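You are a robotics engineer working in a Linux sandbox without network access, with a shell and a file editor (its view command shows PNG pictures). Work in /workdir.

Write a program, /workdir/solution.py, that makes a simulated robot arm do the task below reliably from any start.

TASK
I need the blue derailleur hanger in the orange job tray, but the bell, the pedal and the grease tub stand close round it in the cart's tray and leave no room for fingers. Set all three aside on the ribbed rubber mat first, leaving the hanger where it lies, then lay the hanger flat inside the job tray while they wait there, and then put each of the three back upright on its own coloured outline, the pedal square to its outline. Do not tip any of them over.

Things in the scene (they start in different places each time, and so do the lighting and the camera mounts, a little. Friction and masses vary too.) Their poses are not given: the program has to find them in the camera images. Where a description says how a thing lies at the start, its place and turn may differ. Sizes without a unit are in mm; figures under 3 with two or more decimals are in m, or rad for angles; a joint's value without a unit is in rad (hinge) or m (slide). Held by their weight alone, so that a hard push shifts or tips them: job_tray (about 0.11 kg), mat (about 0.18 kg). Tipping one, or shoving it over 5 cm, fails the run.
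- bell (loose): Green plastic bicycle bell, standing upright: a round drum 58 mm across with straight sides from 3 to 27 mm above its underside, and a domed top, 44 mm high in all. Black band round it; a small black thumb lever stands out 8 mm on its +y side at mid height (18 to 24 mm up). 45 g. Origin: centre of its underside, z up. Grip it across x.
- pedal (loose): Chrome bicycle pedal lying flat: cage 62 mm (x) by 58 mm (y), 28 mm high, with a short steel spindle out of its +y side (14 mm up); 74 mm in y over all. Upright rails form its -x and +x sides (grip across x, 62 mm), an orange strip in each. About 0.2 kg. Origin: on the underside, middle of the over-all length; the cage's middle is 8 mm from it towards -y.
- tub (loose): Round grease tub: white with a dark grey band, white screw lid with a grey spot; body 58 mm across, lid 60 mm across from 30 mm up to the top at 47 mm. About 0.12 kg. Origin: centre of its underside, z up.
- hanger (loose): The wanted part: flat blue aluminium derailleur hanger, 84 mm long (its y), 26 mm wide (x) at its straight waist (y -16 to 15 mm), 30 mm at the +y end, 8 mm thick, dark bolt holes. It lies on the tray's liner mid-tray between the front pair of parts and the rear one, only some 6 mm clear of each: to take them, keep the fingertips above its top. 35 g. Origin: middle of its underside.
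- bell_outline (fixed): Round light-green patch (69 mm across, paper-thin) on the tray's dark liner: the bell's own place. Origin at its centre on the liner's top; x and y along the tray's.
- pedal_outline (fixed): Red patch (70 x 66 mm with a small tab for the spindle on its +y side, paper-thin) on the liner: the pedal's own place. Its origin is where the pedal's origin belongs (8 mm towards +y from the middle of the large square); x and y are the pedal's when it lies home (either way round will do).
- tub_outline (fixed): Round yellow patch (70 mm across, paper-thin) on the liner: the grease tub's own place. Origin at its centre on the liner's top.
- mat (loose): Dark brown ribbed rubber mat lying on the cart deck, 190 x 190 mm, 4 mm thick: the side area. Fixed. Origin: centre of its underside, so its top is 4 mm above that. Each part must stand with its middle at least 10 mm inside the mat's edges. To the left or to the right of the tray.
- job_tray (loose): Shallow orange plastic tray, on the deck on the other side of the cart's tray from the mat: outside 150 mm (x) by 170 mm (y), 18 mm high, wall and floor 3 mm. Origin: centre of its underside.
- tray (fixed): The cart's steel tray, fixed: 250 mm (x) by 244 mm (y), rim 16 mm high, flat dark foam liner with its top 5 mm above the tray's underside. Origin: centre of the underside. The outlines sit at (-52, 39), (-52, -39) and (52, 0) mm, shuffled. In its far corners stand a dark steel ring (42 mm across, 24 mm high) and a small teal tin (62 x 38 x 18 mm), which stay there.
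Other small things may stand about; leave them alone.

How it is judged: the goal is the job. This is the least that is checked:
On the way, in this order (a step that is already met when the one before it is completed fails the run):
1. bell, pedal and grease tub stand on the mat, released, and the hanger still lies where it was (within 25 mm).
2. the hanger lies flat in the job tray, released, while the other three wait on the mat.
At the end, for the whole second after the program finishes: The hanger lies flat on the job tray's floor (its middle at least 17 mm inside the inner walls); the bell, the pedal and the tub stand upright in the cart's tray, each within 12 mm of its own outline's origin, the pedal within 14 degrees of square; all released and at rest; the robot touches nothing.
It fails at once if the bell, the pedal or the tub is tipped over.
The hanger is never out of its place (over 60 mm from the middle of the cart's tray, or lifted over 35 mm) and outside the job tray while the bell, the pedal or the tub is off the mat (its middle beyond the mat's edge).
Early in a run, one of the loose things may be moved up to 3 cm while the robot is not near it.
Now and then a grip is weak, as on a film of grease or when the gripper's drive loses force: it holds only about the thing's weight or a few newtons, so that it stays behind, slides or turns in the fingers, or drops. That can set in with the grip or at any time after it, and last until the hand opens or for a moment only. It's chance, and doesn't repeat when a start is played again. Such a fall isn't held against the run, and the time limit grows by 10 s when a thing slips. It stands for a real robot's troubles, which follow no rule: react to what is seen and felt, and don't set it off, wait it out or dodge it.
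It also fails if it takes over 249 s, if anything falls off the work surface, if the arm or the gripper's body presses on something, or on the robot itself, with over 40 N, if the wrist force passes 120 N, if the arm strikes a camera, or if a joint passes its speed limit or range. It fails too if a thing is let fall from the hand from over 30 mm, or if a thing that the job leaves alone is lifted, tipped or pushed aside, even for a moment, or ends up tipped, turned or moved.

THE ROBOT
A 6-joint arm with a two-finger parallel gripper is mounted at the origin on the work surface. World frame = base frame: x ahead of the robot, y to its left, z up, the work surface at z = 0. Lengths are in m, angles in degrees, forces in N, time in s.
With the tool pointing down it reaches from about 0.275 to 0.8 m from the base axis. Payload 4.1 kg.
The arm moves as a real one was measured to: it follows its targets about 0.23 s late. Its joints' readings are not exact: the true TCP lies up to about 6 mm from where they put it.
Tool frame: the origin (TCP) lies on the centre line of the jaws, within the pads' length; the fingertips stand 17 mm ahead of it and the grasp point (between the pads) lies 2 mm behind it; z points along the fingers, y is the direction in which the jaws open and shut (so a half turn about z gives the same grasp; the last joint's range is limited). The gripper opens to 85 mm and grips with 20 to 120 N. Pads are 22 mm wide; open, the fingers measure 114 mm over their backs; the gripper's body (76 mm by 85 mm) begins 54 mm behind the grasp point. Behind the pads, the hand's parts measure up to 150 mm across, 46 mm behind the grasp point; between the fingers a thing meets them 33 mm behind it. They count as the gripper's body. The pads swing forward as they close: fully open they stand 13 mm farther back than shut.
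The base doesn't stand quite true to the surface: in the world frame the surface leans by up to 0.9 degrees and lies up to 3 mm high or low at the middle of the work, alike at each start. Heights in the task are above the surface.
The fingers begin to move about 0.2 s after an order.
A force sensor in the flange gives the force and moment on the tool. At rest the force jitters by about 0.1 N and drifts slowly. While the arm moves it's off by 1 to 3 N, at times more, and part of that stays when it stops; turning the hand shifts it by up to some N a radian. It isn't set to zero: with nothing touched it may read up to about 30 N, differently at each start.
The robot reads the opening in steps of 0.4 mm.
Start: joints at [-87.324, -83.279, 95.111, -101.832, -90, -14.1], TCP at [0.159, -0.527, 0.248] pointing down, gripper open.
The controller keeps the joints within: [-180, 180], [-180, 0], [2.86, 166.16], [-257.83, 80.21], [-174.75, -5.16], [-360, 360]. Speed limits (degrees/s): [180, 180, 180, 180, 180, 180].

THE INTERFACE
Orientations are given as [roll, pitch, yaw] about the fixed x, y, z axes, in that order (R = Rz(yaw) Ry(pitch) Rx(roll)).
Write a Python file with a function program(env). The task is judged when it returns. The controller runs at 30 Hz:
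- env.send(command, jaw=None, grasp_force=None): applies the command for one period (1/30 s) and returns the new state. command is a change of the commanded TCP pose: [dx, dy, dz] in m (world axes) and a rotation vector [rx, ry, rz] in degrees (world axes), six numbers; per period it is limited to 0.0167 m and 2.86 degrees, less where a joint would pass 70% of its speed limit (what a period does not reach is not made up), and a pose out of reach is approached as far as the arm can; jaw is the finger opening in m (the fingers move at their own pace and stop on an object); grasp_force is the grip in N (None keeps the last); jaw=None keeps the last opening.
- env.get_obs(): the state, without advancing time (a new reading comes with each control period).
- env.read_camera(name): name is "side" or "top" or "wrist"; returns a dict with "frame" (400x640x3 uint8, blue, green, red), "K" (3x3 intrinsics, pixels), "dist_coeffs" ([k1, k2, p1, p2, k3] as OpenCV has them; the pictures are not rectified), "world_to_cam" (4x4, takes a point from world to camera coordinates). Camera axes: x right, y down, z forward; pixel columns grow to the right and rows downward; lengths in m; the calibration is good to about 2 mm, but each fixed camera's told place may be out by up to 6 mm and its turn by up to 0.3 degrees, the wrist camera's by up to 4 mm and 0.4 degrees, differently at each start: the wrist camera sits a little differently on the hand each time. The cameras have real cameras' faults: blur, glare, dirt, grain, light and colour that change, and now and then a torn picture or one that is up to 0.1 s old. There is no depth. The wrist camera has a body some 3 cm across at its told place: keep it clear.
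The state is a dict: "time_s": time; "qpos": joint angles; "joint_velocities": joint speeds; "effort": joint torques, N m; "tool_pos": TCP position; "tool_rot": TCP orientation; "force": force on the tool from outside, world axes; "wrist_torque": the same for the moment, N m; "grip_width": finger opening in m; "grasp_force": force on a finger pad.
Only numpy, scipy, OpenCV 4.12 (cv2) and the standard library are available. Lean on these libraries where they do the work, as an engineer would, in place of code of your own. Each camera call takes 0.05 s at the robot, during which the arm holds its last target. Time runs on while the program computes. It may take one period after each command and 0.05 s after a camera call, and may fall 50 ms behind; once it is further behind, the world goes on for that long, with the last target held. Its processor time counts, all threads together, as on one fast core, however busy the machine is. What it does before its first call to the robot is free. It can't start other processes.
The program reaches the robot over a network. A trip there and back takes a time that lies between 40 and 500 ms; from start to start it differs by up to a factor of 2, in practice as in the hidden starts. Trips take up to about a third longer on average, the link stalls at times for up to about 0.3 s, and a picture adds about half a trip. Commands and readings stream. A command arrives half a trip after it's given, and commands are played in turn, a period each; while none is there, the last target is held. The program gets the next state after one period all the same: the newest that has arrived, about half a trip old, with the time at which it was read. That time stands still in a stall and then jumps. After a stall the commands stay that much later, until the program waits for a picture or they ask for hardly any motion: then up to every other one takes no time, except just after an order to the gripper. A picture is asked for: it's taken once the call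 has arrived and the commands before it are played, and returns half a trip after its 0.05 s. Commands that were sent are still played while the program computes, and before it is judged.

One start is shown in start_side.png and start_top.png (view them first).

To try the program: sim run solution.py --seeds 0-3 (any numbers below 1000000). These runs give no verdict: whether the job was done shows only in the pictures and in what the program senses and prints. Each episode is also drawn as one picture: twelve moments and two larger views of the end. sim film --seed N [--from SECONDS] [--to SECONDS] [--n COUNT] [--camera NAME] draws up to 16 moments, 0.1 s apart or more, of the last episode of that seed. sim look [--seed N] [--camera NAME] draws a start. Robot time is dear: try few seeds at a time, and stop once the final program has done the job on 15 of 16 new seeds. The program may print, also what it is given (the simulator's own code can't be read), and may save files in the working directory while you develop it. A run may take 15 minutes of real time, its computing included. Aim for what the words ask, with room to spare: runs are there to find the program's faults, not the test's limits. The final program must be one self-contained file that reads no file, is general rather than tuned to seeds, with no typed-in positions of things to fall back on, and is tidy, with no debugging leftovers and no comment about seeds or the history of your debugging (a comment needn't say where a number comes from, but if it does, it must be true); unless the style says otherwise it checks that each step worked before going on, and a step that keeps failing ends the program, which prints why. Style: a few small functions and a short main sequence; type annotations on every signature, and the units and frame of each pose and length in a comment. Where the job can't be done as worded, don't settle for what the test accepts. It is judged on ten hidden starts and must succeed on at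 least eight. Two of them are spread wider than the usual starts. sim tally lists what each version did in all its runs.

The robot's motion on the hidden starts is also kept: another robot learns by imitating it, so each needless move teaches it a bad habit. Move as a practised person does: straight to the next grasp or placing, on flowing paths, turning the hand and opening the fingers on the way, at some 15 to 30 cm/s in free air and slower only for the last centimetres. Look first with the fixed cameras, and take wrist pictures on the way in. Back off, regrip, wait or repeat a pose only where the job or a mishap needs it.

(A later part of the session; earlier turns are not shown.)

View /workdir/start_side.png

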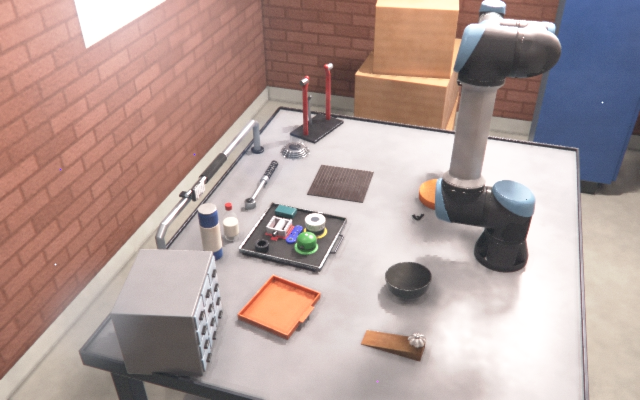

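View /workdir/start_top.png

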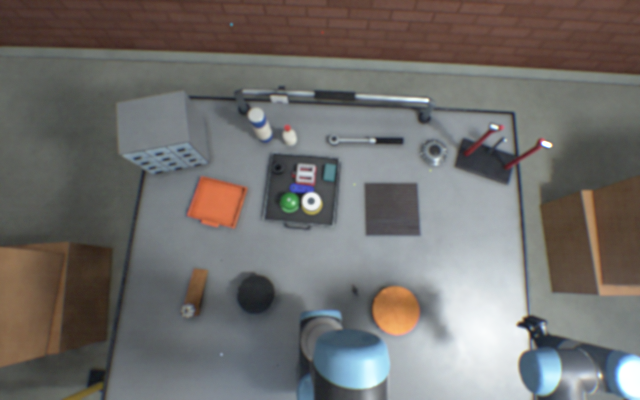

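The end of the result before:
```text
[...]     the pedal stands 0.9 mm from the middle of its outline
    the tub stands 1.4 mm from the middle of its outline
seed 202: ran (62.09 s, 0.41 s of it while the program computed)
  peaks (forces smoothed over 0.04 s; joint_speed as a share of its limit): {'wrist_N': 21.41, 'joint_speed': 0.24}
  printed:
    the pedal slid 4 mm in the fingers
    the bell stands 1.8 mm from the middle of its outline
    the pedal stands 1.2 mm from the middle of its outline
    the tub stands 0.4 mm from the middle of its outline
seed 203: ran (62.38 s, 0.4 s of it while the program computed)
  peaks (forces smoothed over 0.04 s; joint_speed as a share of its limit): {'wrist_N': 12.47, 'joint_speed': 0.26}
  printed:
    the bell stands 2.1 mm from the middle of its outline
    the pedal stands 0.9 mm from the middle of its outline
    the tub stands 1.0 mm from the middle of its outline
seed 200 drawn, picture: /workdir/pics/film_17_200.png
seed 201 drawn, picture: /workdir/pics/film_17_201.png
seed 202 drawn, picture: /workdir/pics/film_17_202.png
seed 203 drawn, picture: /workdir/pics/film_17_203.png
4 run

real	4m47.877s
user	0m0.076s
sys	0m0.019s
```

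```bash
cd /workdir; cat > ends.py <<'E'
import sys,glob,cv2,numpy as np,os
ims=[]
for s in sys.argv[1:]:
    f=max(glob.glob(f'pics/film_*_{s}.png'),key=os.path.getmtime);im=cv2.imread(f)[675:].copy();im=np.hstack([im[20:400,90:480],im[40:420,680:1130]]);cv2.putText(im,s,(5,25),0,.8,(0,255,255),2);ims.append(im)
cv2.imwrite('d/m.png',np.vstack([np.hstack(ims[i:i+2]) for i in range(0,len(ims),2)]))
E
python3 ends.py 200 201 202 203; sim film --seed 201 --from 0 --to 66 --n 16 --camera side
```

View /workdir/d/m.png

View /workdir/pics/film_17_201.png

```text
picture: /workdir/pics/part_0_201.png
```

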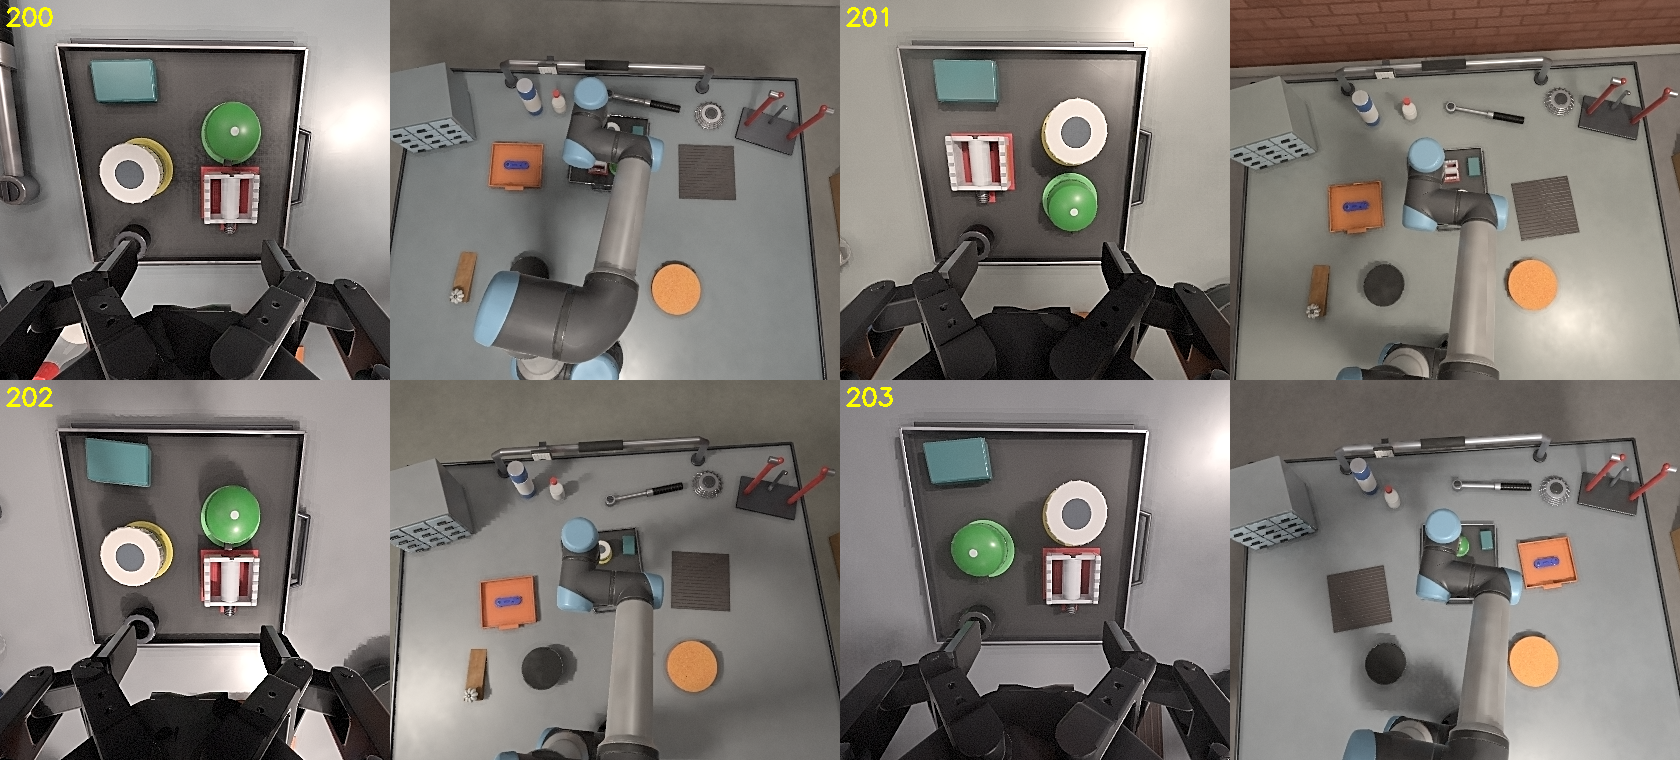

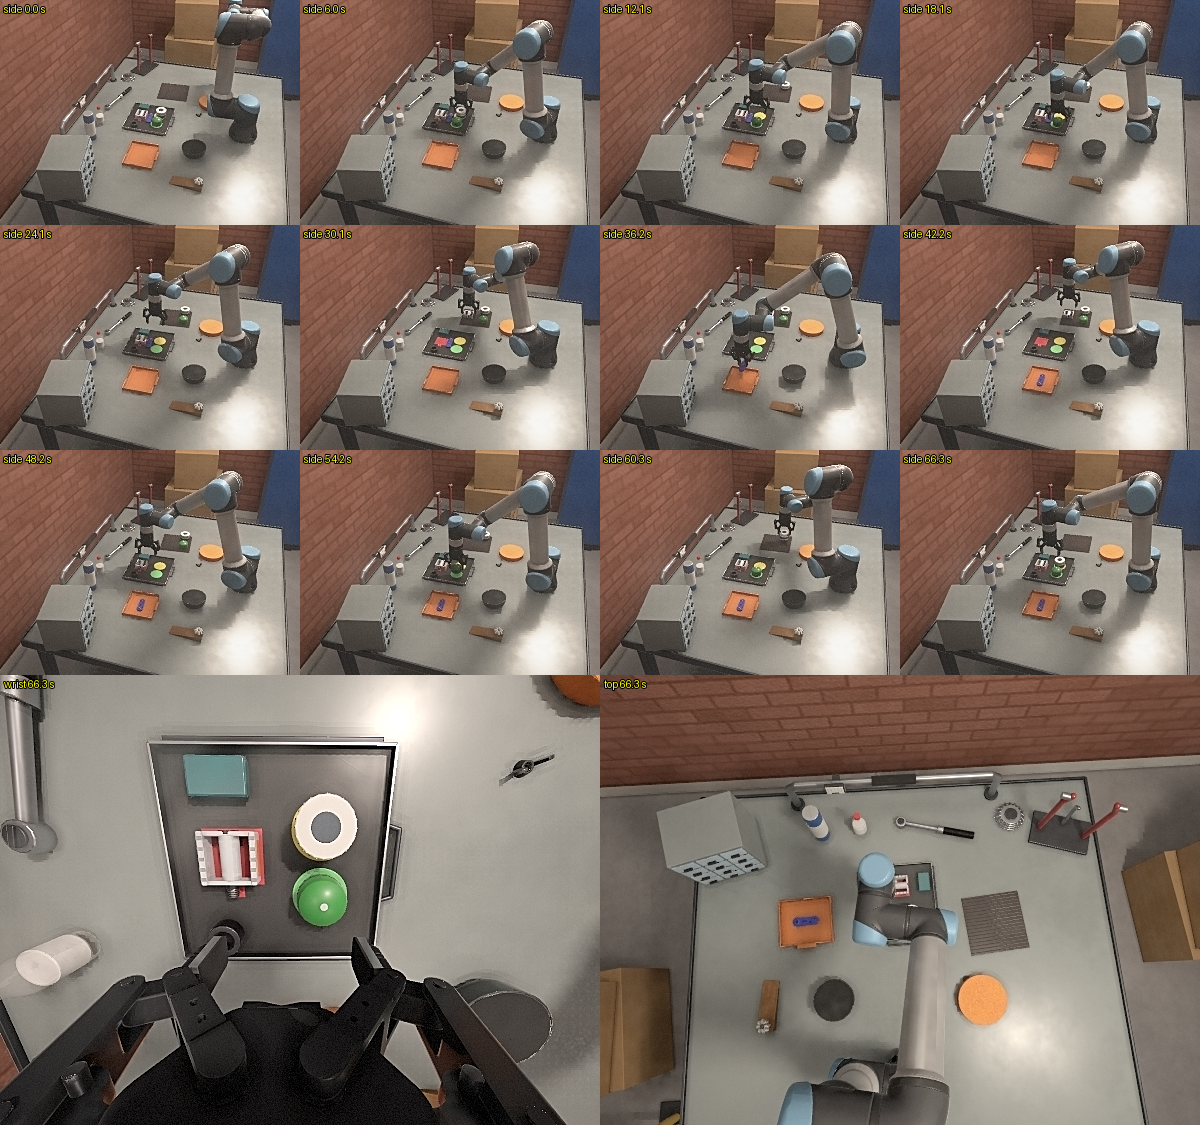

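```bash
cd /workdir; sed -n '1,/^# -* the steps/p' solution.py; python3 -m pyflakes solution.py 2>&1 | head
```

```text
"""Clear three parts from round a derailleur hanger, fetch the hanger, put the parts back.

Lengths are in m, angles in degrees. A pose is [x, y, z, yaw] in the world frame: the middle of
a thing's underside (for the pedal, of its cage) and its turn about the vertical. The hand's pose
is that of the TCP pointing down; the hand's frame has z up and the jaws opening along x.
"""
from collections import deque
from itertools import product
from typing import Any, Callable, NamedTuple

import cv2
import numpy as np
from scipy.interpolate import make_interp_spline
from scipy.optimize import least_squares, linear_sum_assignment
from scipy.signal import windows
from scipy.spatial.transform import Rotation

Array = np.ndarray
Shot = dict[str, Any]     # a picture with its calibration, as env.read_camera gives it
Poses = dict[str, Array]  # last known world pose of each thing
Study = Callable[[Shot, Poses], bool]  # improves the poses from a picture; False if it cannot

STATIONS = ("tray", "mat", "job_tray")
PARTS = ("bell", "pedal", "tub")
ROUND = ("bell", "tub", "bell_outline", "tub_outline")
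WIDTH = {"bell": .058, "pedal": .062, "tub": .060, "hanger": .026}  # m, between the pads
TIPS = {"bell": .014, "pedal": .014, "tub": .022, "hanger": .002}   # m, fingertips over underside
FLOOR = {"tray": .005, "mat": .004, "job_tray": .003}               # m, over its underside
SLACK = {"tray": (.006, 7), "mat": (.012, 20), "job_tray": (.025, 45)}  # m and degrees off a goal
SLOTS = np.array([[-.052, .039], [-.052, -.039], [.052, 0]])  # m, outlines in the tray's frame
MIDDLE_Y = {"bell": 0, "pedal": -.008, "tub": 0}  # m, from a part's origin to its middle
# Blocks, each covering those before it: owner, then x, y, size x, size y, top (m, owner's frame).
BLOCKS = [("mat", 0, 0, .190, .190, .004),
          ("job_tray", 0, 0, .154, .174, .018), ("job_tray", 0, 0, .140, .160, .003),
          ("tray", 0, 0, .254, .248, .016), ("tray", 0, 0, .240, .234, .005),
          ("tray", .066, .088, .058, .058, .029), ("tray", .066, -.090, .080, .056, .023),
          ("hanger", 0, 0, .028, .084, .008), ("pedal", 0, .008, .062, .074, .028),
          ("bell", 0, 0, .058, .058, .044), ("tub", 0, 0, .060, .060, .047)]

RATE = 30                          # control periods a second
FAST, BRISK, SLOW = .28, .17, .06  # m/s: across, up or down, the last centimetre
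TURN_SPEED = 60                    # degrees/s
OPEN = .085                        # m, full opening
OPENING = {"bell": OPEN, "pedal": OPEN, "tub": OPEN, "hanger": .050}  # m, to take or let go
GRIP_FORCE = 30                    # N
STIFFNESS = 13000                  # N/m, of the arm pressing down
HOVER = .085                       # m, TCP over the surface when looking before a grasp
TRIES = 5


class StepFailed(Exception):
    """A step of the job could not be done."""


def turn(yaw: float) -> Array:
    """Rotation matrix for `yaw` degrees about the vertical."""
    return Rotation.from_euler("z", yaw, degrees=True).as_matrix()


def beside(pose: Array, x: float = 0.0, y: float = 0.0, z: float = 0.0) -> Array:
    """The world pose shifted by (x, y, z) m along its own axes."""
    return pose + [*turn(pose[3]) @ [x, y, z], 0]


def seen_from(frame: Array, place: Array) -> Array:
    """Where a world point or pose lies (x, y, z in m) in the frame of a world pose."""
    return turn(-frame[3]) @ (place[:3] - frame[:3])


# ---------------------------------------------------------------- what things look like

class Edge(NamedTuple):
    """A visible contour, in its thing's frame."""
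    points: Array    # (n, 3), m
    normals: Array   # (n, 3), unit vectors pointing outward
    tangents: Array  # (n, 3), directions along the contour
    colour: Array    # weights on blue, green, red whose sum is higher inside than outside; the
                     # smaller they are, the bolder an edge must be to count


def arc(radius: float, z: float, colour: Array, y: float = 0.0, start: float = 0.0,
        stop: float = 360.0, count: int = 48) -> Edge:
    """Level arc about (0, y, z); m and degrees, in the thing's frame."""
    angles = np.radians(np.linspace(start, stop, count, endpoint=False))
    normals = np.c_[np.cos(angles), np.sin(angles), np.zeros(count)]
    return Edge(radius * normals + [0, y, z], normals, np.cross([0, 0, 1], normals), colour)


def sides(start: tuple, end: tuple, normal: tuple, colour: Array, count: int = 12) -> Edge:
    """A straight edge and its mirror image across x = 0; m, in the thing's frame."""
    points = np.linspace(start, end, count)
    half = points, np.tile(normal, (count, 1)), np.gradient(points, axis=0)
    return Edge(*(np.r_[rows, rows * [-1, 1, 1]] for rows in half), colour)


def join(*edges: Edge) -> Edge:
    """One contour out of several, with the colour of the first."""
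    return Edge(*map(np.vstack, zip(*(edge[:3] for edge in edges))), edges[0].colour)


def box(size_x: float, size_y: float, z: float, colour: Array, count: int = 12) -> Edge:
    """Level rectangle about (0, 0, z), without its corners; m, in the thing's frame."""
    x, y = size_x / 2, size_y / 2
    across = sides((x, -.9 * y, z), (x, .9 * y, z), (1, 0, 0), colour, count)
    along = sides((y, -.9 * x, z), (y, .9 * x, z), (1, 0, 0), colour, count)
    return join(across, Edge(*(rows[:, [1, 0, 2]] for rows in along[:3]), colour))


def without_tab(rim: Edge) -> Edge:
    """The job tray's rim less the middle 70 mm of its -x side, where a tab sticks out."""
    keep = (rim.normals[:, 0] >= 0) | (abs(rim.points[:, 1]) > .035)
    return Edge(*(rows[keep] for rows in rim[:3]), rim.colour)


LIGHT, BLUE, GREEN, RED, YELLOW, ORANGE = np.array(
    [[.33, .33, .33], [1, -.5, -.5], [-.5, 1, -.5], [-.5, -.5, 1], [-1, .5, .5], [-1, 0, 1]],
    np.float32)
SHAPES = {  # m, each in its own frame; the pads in the hand's
    "tray": [box(.2475, .2415, .016, -.4 * LIGHT, 40)],
    "tray_rim": [box(.2465, .2405, .016, -LIGHT, 40), box(.2515, .2455, .016, LIGHT, 40)],
    "mat": [box(.190, .190, .004, -.35 * LIGHT, 40)],
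    "job_tray": [without_tab(box(.150, .170, .018, .4 * ORANGE, 40))],
    "bell": [arc(.0272, .032, GREEN), arc(.0041, .044, -GREEN, count=20)],
    "tub": [arc(.0298, .047, LIGHT), arc(.0140, .047, -LIGHT)],
    "pedal": [box(.062, .058, .026, LIGHT), box(.049, .048, .026, -LIGHT),
              sides((.010, -.016, .016), (.010, .016, .016), (1, 0, 0), LIGHT)],
    "hanger": [join(sides((.013, -.028, .008), (.013, .016, .008), (1, 0, 0), BLUE, 20),
                    arc(.015, .008, BLUE, .027, -10, 200, 20),
                    arc(.013, .008, BLUE, -.029, 190, 360, 16))],
    "bell_outline": [arc(.0345, 0, GREEN)],
    "tub_outline": [arc(.035, 0, YELLOW)],
    "pedal_outline": [box(.070, .066, 0, RED)],
    "open_pads": [sides((.0427, -.006, -.004), (.0427, .007, -.004), (-1, 0, 0), -LIGHT),
                  sides((.0427, .011, .001), (.0427, .011, .012), (-1, 0, 0), -LIGHT),
                  sides((.0490, -.011, .001), (.0490, -.011, .006), (1, 0, 0), -LIGHT),
                  sides((.0440, -.010, -.0015), (.0480, -.010, -.0015), (0, -1, 0), -LIGHT)],
}


# ---------------------------------------------------------------- finding things in pictures

def project(shot: Shot, points: Array) -> Array:
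    """Pixels (..., 2) of world points (..., 3), m. These lenses distort by k1 alone."""
    seen = points @ shot["world_to_cam"][:3, :3].T + shot["world_to_cam"][:3, 3]
    rays = seen[..., :2] / seen[..., 2:]
    rays *= 1 + shot["dist_coeffs"][0] * (rays ** 2).sum(-1, keepdims=True)
    return rays * np.diag(shot["K"])[:2] + shot["K"][:2, 2]


def sample(shot: Shot, pixels: Array) -> Array:
    """Colours (rows, columns, 3) at the pixels (rows, columns, 2)."""
    return cv2.remap(shot["frame"].astype(np.float32), pixels.astype(np.float32), None,
                     cv2.INTER_LINEAR, borderMode=cv2.BORDER_REPLICATE)


def search(shot: Shot, shape: list[Edge], guess: Array, reach: tuple, swing: float,
           cell: float) -> tuple[Array, float]:
    """Best world pose, and its score up to 1, within `reach` (world x, y in m) and `swing`
    degrees of `guess`. Edge directions are matched in plan views with pixels of `cell` m; of
    two like matches the nearer wins."""
    rim = int(np.linalg.norm(join(*shape).points[:, :2], axis=1).max() / cell) + 2
    half = (np.array(reach) / cell).astype(int)
    x, y = np.meshgrid(*(guess[i] + cell * np.arange(-half[i] - rim, half[i] + rim + 1)
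                         for i in (0, 1)))
    yaws = guess[3] + np.linspace(-swing, swing, 1 + 2 * int(np.ceil(swing * rim / 85)))
    scores = np.zeros((len(yaws), 2 * half[1] + 1, 2 * half[0] + 1), np.float32)
    for edge in shape:
        z = np.full_like(x, guess[2] + edge.points[:, 2].mean())
        plan = cv2.GaussianBlur(sample(shot, project(shot, np.dstack([x, y, z]))), (0, 0), 1)
        slope = -np.dstack([cv2.Sobel(plan @ edge.colour, -1, *d) for d in ((1, 0), (0, 1))]) / 8
        slope /= np.hypot(np.linalg.norm(slope, axis=2), .015 * plan @ LIGHT + .4)[..., None]
        slope = np.nan_to_num(slope)
        for score, yaw in zip(scores, yaws):
            flat = turn(yaw)[:2].T
            column, row = np.rint(edge.points @ flat / cell).astype(int).T + rim
            template = np.zeros((2 * rim + 1, 2 * rim + 1, 2), np.float32)
            np.add.at(template, (row, column), edge.normals @ flat / len(row))
            score += cv2.matchTemplate(slope, template, cv2.TM_CCORR) / len(shape)
    far = np.add.outer(*(np.linspace(-1, 1, n) ** 2 for n in scores.shape[1:]))
    best, row, column = np.unravel_index((scores - .06 * far).argmax(), scores.shape)
    xy = guess[:2] + cell * ([column, row] - half)
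    return np.array([*xy, guess[2], yaws[best]]), float(scores[best, row, column])


def edge_offsets(shot: Shot, start: Array, out: Array, colours: Array,
                 span: float) -> tuple[Array, Array]:
    """Distance in pixels from each `start` along `out` to the steepest fall of its colour
    within `span` pixels, and whether a clear one is there."""
    steps = np.arange(-span - 1, span + 1.01, .125)
    profiles = sample(shot, start[:, None] + steps[:, None] * out[:, None])
    values = np.einsum("nsc,nc->ns", profiles, colours)
    fall = cv2.GaussianBlur(values[:, :-12] - values[:, 12:], (9, 1), 0)
    peak = fall.argmax(1)
    clear = fall.max(1) > .015 * profiles.mean((1, 2)) + 1.5
    return steps[6 + peak], clear & (peak > 0) & (peak < fall.shape[1] - 1)


def fit(shot: Shot, shape: list[Edge], guess: Array, give: tuple,
        spans: tuple = (4, 2.5, 2)) -> tuple[Array, float]:
    """World pose refined on the edges found within `spans` pixels, and the share of the contour
    that fits. `give` is how far x, y, z (m) and yaw (degrees) may be from `guess`."""
    points, normals, tangents, _ = join(*shape)
    colours = np.vstack([np.tile(edge.colour, (len(edge.points), 1)) for edge in shape])

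    def pixels(shift: Array, local: Array = points) -> Array:
        pose = guess + shift * give
        return project(shot, local @ turn(pose[3]).T + pose[:3])

    def misses(shift: Array) -> Array:
        return np.r_[((pixels(shift) - target) * out).sum(1)[found], shift]

    shift = np.zeros(4)
    for span in spans:
        start = pixels(shift)
        out = (pixels(shift, points + 1e-3 * tangents) - start) @ [[0, 1], [-1, 0]]
        out *= np.sign((out * (pixels(shift, points + 1e-3 * normals) - start)).sum(1))[:, None]
        out /= np.linalg.norm(out, axis=1, keepdims=True) + 1e-12
        offsets, found = edge_offsets(shot, start, out, colours, span)
        target = start + offsets[:, None] * out
        shift = least_squares(misses, shift, loss="cauchy", f_scale=span / 4, max_nfev=8).x
    return guess + shift * give, float((abs(misses(shift)[:-4]) < 1.2).sum() / len(points))


def locate(shot: Shot, name: str, guess: Array, reach: float, swing: float = 20.0,
           z_give: float = 1e-5) -> Array | None:
    """World pose of a thing in a wrist picture, or None if it is not within `reach` m and
    `swing` degrees of the world pose `guess`. Its height may be off by about `z_give` m."""
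    swing = 0 if name in ROUND else swing
    if name in STATIONS:  # large, and so in good part hidden by the hand
        cell, spans, least_score, least_share = .003, (7, 5, 3, 2), .13, .14
    else:
        cell, spans, least_score, least_share = .0015, (4, 2.5, 2), .62, .33
    pose, score = search(shot, SHAPES[name], guess, (reach, reach), swing, cell)
    pose, share = fit(shot, SHAPES[name], pose, (.005, .005, z_give, 3 if swing else 1e-3), spans)
    return pose if score > least_score and share > least_share else None


# ---------------------------------------------------------------- the scene

def read_layout(shot: Shot) -> Poses | None:
    """Rough world poses of all things from a fixed camera, or None if they make no sense."""
    middle, reach = np.array([.54, 0, 0, 0]), (.26, .56)  # m, world: the arm's reach ahead
    found = {name: search(shot, SHAPES[name], middle, reach, 36, .005) for name in STATIONS}
    poses = {name: pose for name, (pose, _) in found.items()}
    mat_y, job_y = (seen_from(poses["tray"], poses[name])[1] for name in ("mat", "job_tray"))
    if min(score for _, score in found.values()) < .45 or mat_y * job_y > -.18 ** 2:
        return None
    slots = [beside(poses["tray"], x, y, FLOOR["tray"]) for x, y in SLOTS]
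    scores = [[search(shot, SHAPES[part][:2], slot, (.014, .014), 0, .002)[1] for slot in slots]
              for part in PARTS]
    for part, index in zip(PARTS, linear_sum_assignment(scores, maximize=True)[1]):
        poses[part] = beside(slots[index], y=MIDDLE_Y[part])
    return poses | {"hanger": beside(poses["tray"], z=FLOOR["tray"])}


def survey(env: Any) -> Poses:
    """Rough world poses of everything, from the fixed cameras."""
    for camera in ("top", "side", "top", "side"):
        if poses := read_layout(env.read_camera(camera)):
            return poses
    raise StepFailed("the fixed cameras do not show the tray, the mat and the job tray")


def study_tray(shot: Shot, poses: Poses) -> bool:
    """Measure the tray in a wrist picture and shift all rough poses along with it."""
    tray = locate(shot, "tray", poses["tray"], .03, 5, .005)
    if tray is None:
        return False
    tray, _ = search(shot, SHAPES["tray_rim"], tray, (.004, .025), 1, .0015)
    tray, share = fit(shot, SHAPES["tray_rim"], tray, (.005, .005, .005, 3), (3, 2, 1.5))
    if share < .3:
        return False
    shift = tray - poses["tray"]
    poses.update({name: pose + shift for name, pose in poses.items()})
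    return True


def study_outlines(shot: Shot, poses: Poses) -> bool:
    """Find the three bare outlines in a wrist picture; they give the tray's exact pose too."""
    names = [f"{part}_outline" for part in PARTS]
    spots = np.array([[[x, y + MIDDLE_Y[part], FLOOR["tray"]] for x, y in SLOTS] for part in PARTS])
    scores = [[search(shot, SHAPES[name], beside(poses["tray"], *spot), (.02, .02), 0, .002)[1]
               for spot in row] for name, row in zip(names, spots)]
    spots = spots[linear_sum_assignment(scores, maximize=True)]
    pattern = [edge._replace(points=edge.points + spot)
               for name, spot in zip(names, spots) for edge in SHAPES[name]]
    tray, score = search(shot, pattern, poses["tray"], (.02, .02), 2, .002)
    tray, share = fit(shot, pattern, tray, (.005, .005, .004, 3))
    if score < .45 or share < .4:
        return False
    poses.update({name: beside(tray, *spot) for name, spot in zip(names, spots)}, tray=tray)
    mat, job_tray = poses["mat"], poses["job_tray"]
    job_tray[2] = tray[2] + (mat[2] - tray[2]) * (job_tray[1] - tray[1]) / (mat[1] - tray[1])
    return True


def unobstructed(shot: Shot, poses: Poses, held: str, offset: Array) -> Shot:
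    """The wrist picture with NaN over the hand, the thing it holds (at `offset`, m in the hand's
    frame) and the things near by, so that their edges mislead no search."""
    hand = shot["hand"]
    half = WIDTH[held] / 2 + .016
    solids = [(hand, (-half, half), (-.013, .013), (-.017, .035)),  # fingers; m, hand's frame
              (hand, (-.076, .076), (-.020, .020), (.035, .100))]   # links and body
    for owner, _, y, size_x, size_y, top in BLOCKS:
        pose = beside(hand, *offset) if owner == held else poses[owner]
        if owner not in STATIONS and np.linalg.norm((pose - hand)[:2]) < .2:
            ends = np.array([-.5, .5])
            solids.append((pose, size_x * ends, y + size_y * ends, (0, top)))
    frame = shot["frame"].astype(np.float32)
    for pose, *extents in solids:
        corners = project(shot, np.array(list(product(*extents))) @ turn(pose[3]).T + pose[:3])
        cv2.fillConvexPoly(frame, cv2.convexHull(corners.astype(np.int32)), (np.nan,) * 3)
    return {**shot, "frame": frame}


def patch(pose: Array, half_x: float, half_y: float) -> Array:
    """World points (n, 2) filling a rectangle about a world pose; half sizes in m."""
    x, y = np.meshgrid(np.linspace(-half_x, half_x, 15), np.linspace(-half_y, half_y, 15))
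    return np.c_[x.ravel(), y.ravel()] @ turn(pose[3])[:2, :2].T + pose[:2]


def relief(poses: Poses, points: Array, without: tuple) -> Array:
    """World height (m) of what stands under each world point (n, 2), leaving out some things."""
    _, ys, zs, _ = np.array(sorted((poses[name] for name in STATIONS), key=lambda p: p[1])).T
    heights = np.interp(points[:, 1], ys, zs)
    for owner, x, y, size_x, size_y, top in BLOCKS:
        if owner not in without:
            local = (points - poses[owner][:2]) @ turn(poses[owner][3])[:2, :2] - [x, y]
            heights[(abs(local) < [size_x / 2, size_y / 2]).all(1)] = poses[owner][2] + top
    return heights


def resting(poses: Poses, pose: Array, around: float = .025) -> Array:
    """The world pose with its height set to the usual one of the surface within `around` m."""
    floor = np.median(relief(poses, patch(pose, around, around), (*PARTS, "hanger")))
    return np.array([*pose[:2], floor, pose[3]])


# ---------------------------------------------------------------- the arm

def tips_ahead(opening: float) -> float:
    """How far (m) the fingertips stand ahead of the TCP at an opening (m)."""
    return float(np.interp(opening, [0, .026, .045, .060, .075, OPEN],
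                           [.017, .0165, .0149, .0123, .0081, .004]))


def camera_place(shot: Shot) -> Array:
    """Where the camera was for a picture (m, world)."""
    return np.linalg.inv(shot["world_to_cam"])[:3, 3]


class Arm:
    """The robot, with its hand pointing down."""

    def __init__(self, env: Any) -> None:
        self.env = env
        self.state = env.get_obs()
        self.target = np.array([*self.state["tool_pos"], self.state["tool_rot"][2] + 90])  # world
        self.held_at = self.target[:2]   # m, world: TCP shortly before the load was last felt
        self.eye = np.zeros(3)           # m, hand's frame: the wrist camera's told place
        self.eye_error = np.zeros(3)     # m, hand's frame: its told less its true place

    def step(self, pose: Array, jaw: float | None = None) -> None:
        """Command a world pose, and perhaps an opening (m), for one period."""
        change = pose - self.target
        self.state = self.env.send([*change[:3], 0, 0, change[3]], jaw, GRIP_FORCE)
        self.target = pose

    def hold(self, seconds: float, jaw: float | None = None) -> None:
        """Stay in place, perhaps ordering an opening (m)."""
        for _ in range(round(seconds * RATE)):
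            self.step(self.target, jaw)

    def holds(self, name: str) -> bool:
        """Whether the fingers stand about as far apart as the thing is wide."""
        return -.008 < self.state["grip_width"] - WIDTH[name] < .010

    def move(self, *legs: tuple[Array, float], jaw: float | None = None,
             load: str | None = None) -> None:
        """Flow through (world pose, speed in m/s) legs, rounding the corners. If the `load` is
        lost on the way, come to a stop."""
        corners = np.array([self.target, *(pose for pose, _ in legs)])
        changes = np.diff(corners, axis=0)
        seconds = np.maximum(np.linalg.norm(changes[:, :3], axis=1) / [v for _, v in legs],
                             abs(changes[:, 3]) / TURN_SPEED) + 1e-6
        ticks = np.r_[0, np.cumsum(seconds)] * RATE
        line = make_interp_spline(ticks, corners, k=1)
        path = deque([*line(np.arange(1, ticks[-1])), corners[-1]])
        weights = windows.hann(14)[1:-1]
        recent = deque([self.target] * len(weights), len(weights))
        while path or np.ptp(recent, axis=0).any():
            recent.append(path.popleft() if path else recent[-1])
            self.step(np.average(recent, axis=0, weights=weights), jaw)
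            if load and self.holds(load):
                self.held_at = .78 * self.held_at + .22 * self.state["tool_pos"][:2]
            elif load:
                path.clear()

    def glide(self, pose: Array, height: float, jaw: float | None = None,
              load: str | None = None) -> None:
        """Rise to a world `height` (m), cross to a world pose and ease into it."""
        up = beside(self.target, z=max(0, height - self.target[2]))
        near = pose + (up - pose) * .010 / max(np.linalg.norm((up - pose)[:3]), .010)
        self.move((up, BRISK), (near, FAST), (pose, SLOW), jaw=jaw, load=load)

    def lower(self, pose: Array, jaw: float | None = None) -> None:
        """Go down to a world pose, in line with it for the last 30 mm, and let the arm arrive."""
        above = beside(pose, z=np.clip(self.target[2] - pose[2], .008, .030))
        self.move((above, BRISK), (beside(pose, z=.008), BRISK), (pose, SLOW), jaw=jaw)
        self.hold(.07)

    def look(self) -> Shot:
        """A wrist picture with corrected calibration, and the hand's world pose as "hand"."""
        shot = self.env.read_camera("wrist")
        self.state = self.env.get_obs()
        hand = beside(np.array([*camera_place(shot), self.target[3]]), *-self.eye)
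        correction = np.eye(4)
        correction[:3, 3] = turn(hand[3]) @ self.eye_error
        return {**shot, "world_to_cam": shot["world_to_cam"] @ correction, "hand": hand}

    def calibrate(self) -> None:
        """Learn, at rest, where the wrist camera really sits from how it sees the open pads."""
        for _ in range(TRIES):
            shot = self.look()
            self.eye = seen_from(self.target, camera_place(shot))
            pads, share = fit(shot, SHAPES["open_pads"], self.target, (.004, .004, .004, 1e-3),
                              (9, 6, 3, 2))
            error = seen_from(self.target, pads)
            if share > .7 and abs(error).max() < .007:
                self.eye_error = error
                return
        print("the pads are not seen clearly: using the wrist camera's told place")


# ---------------------------------------------------------------- the steps
```

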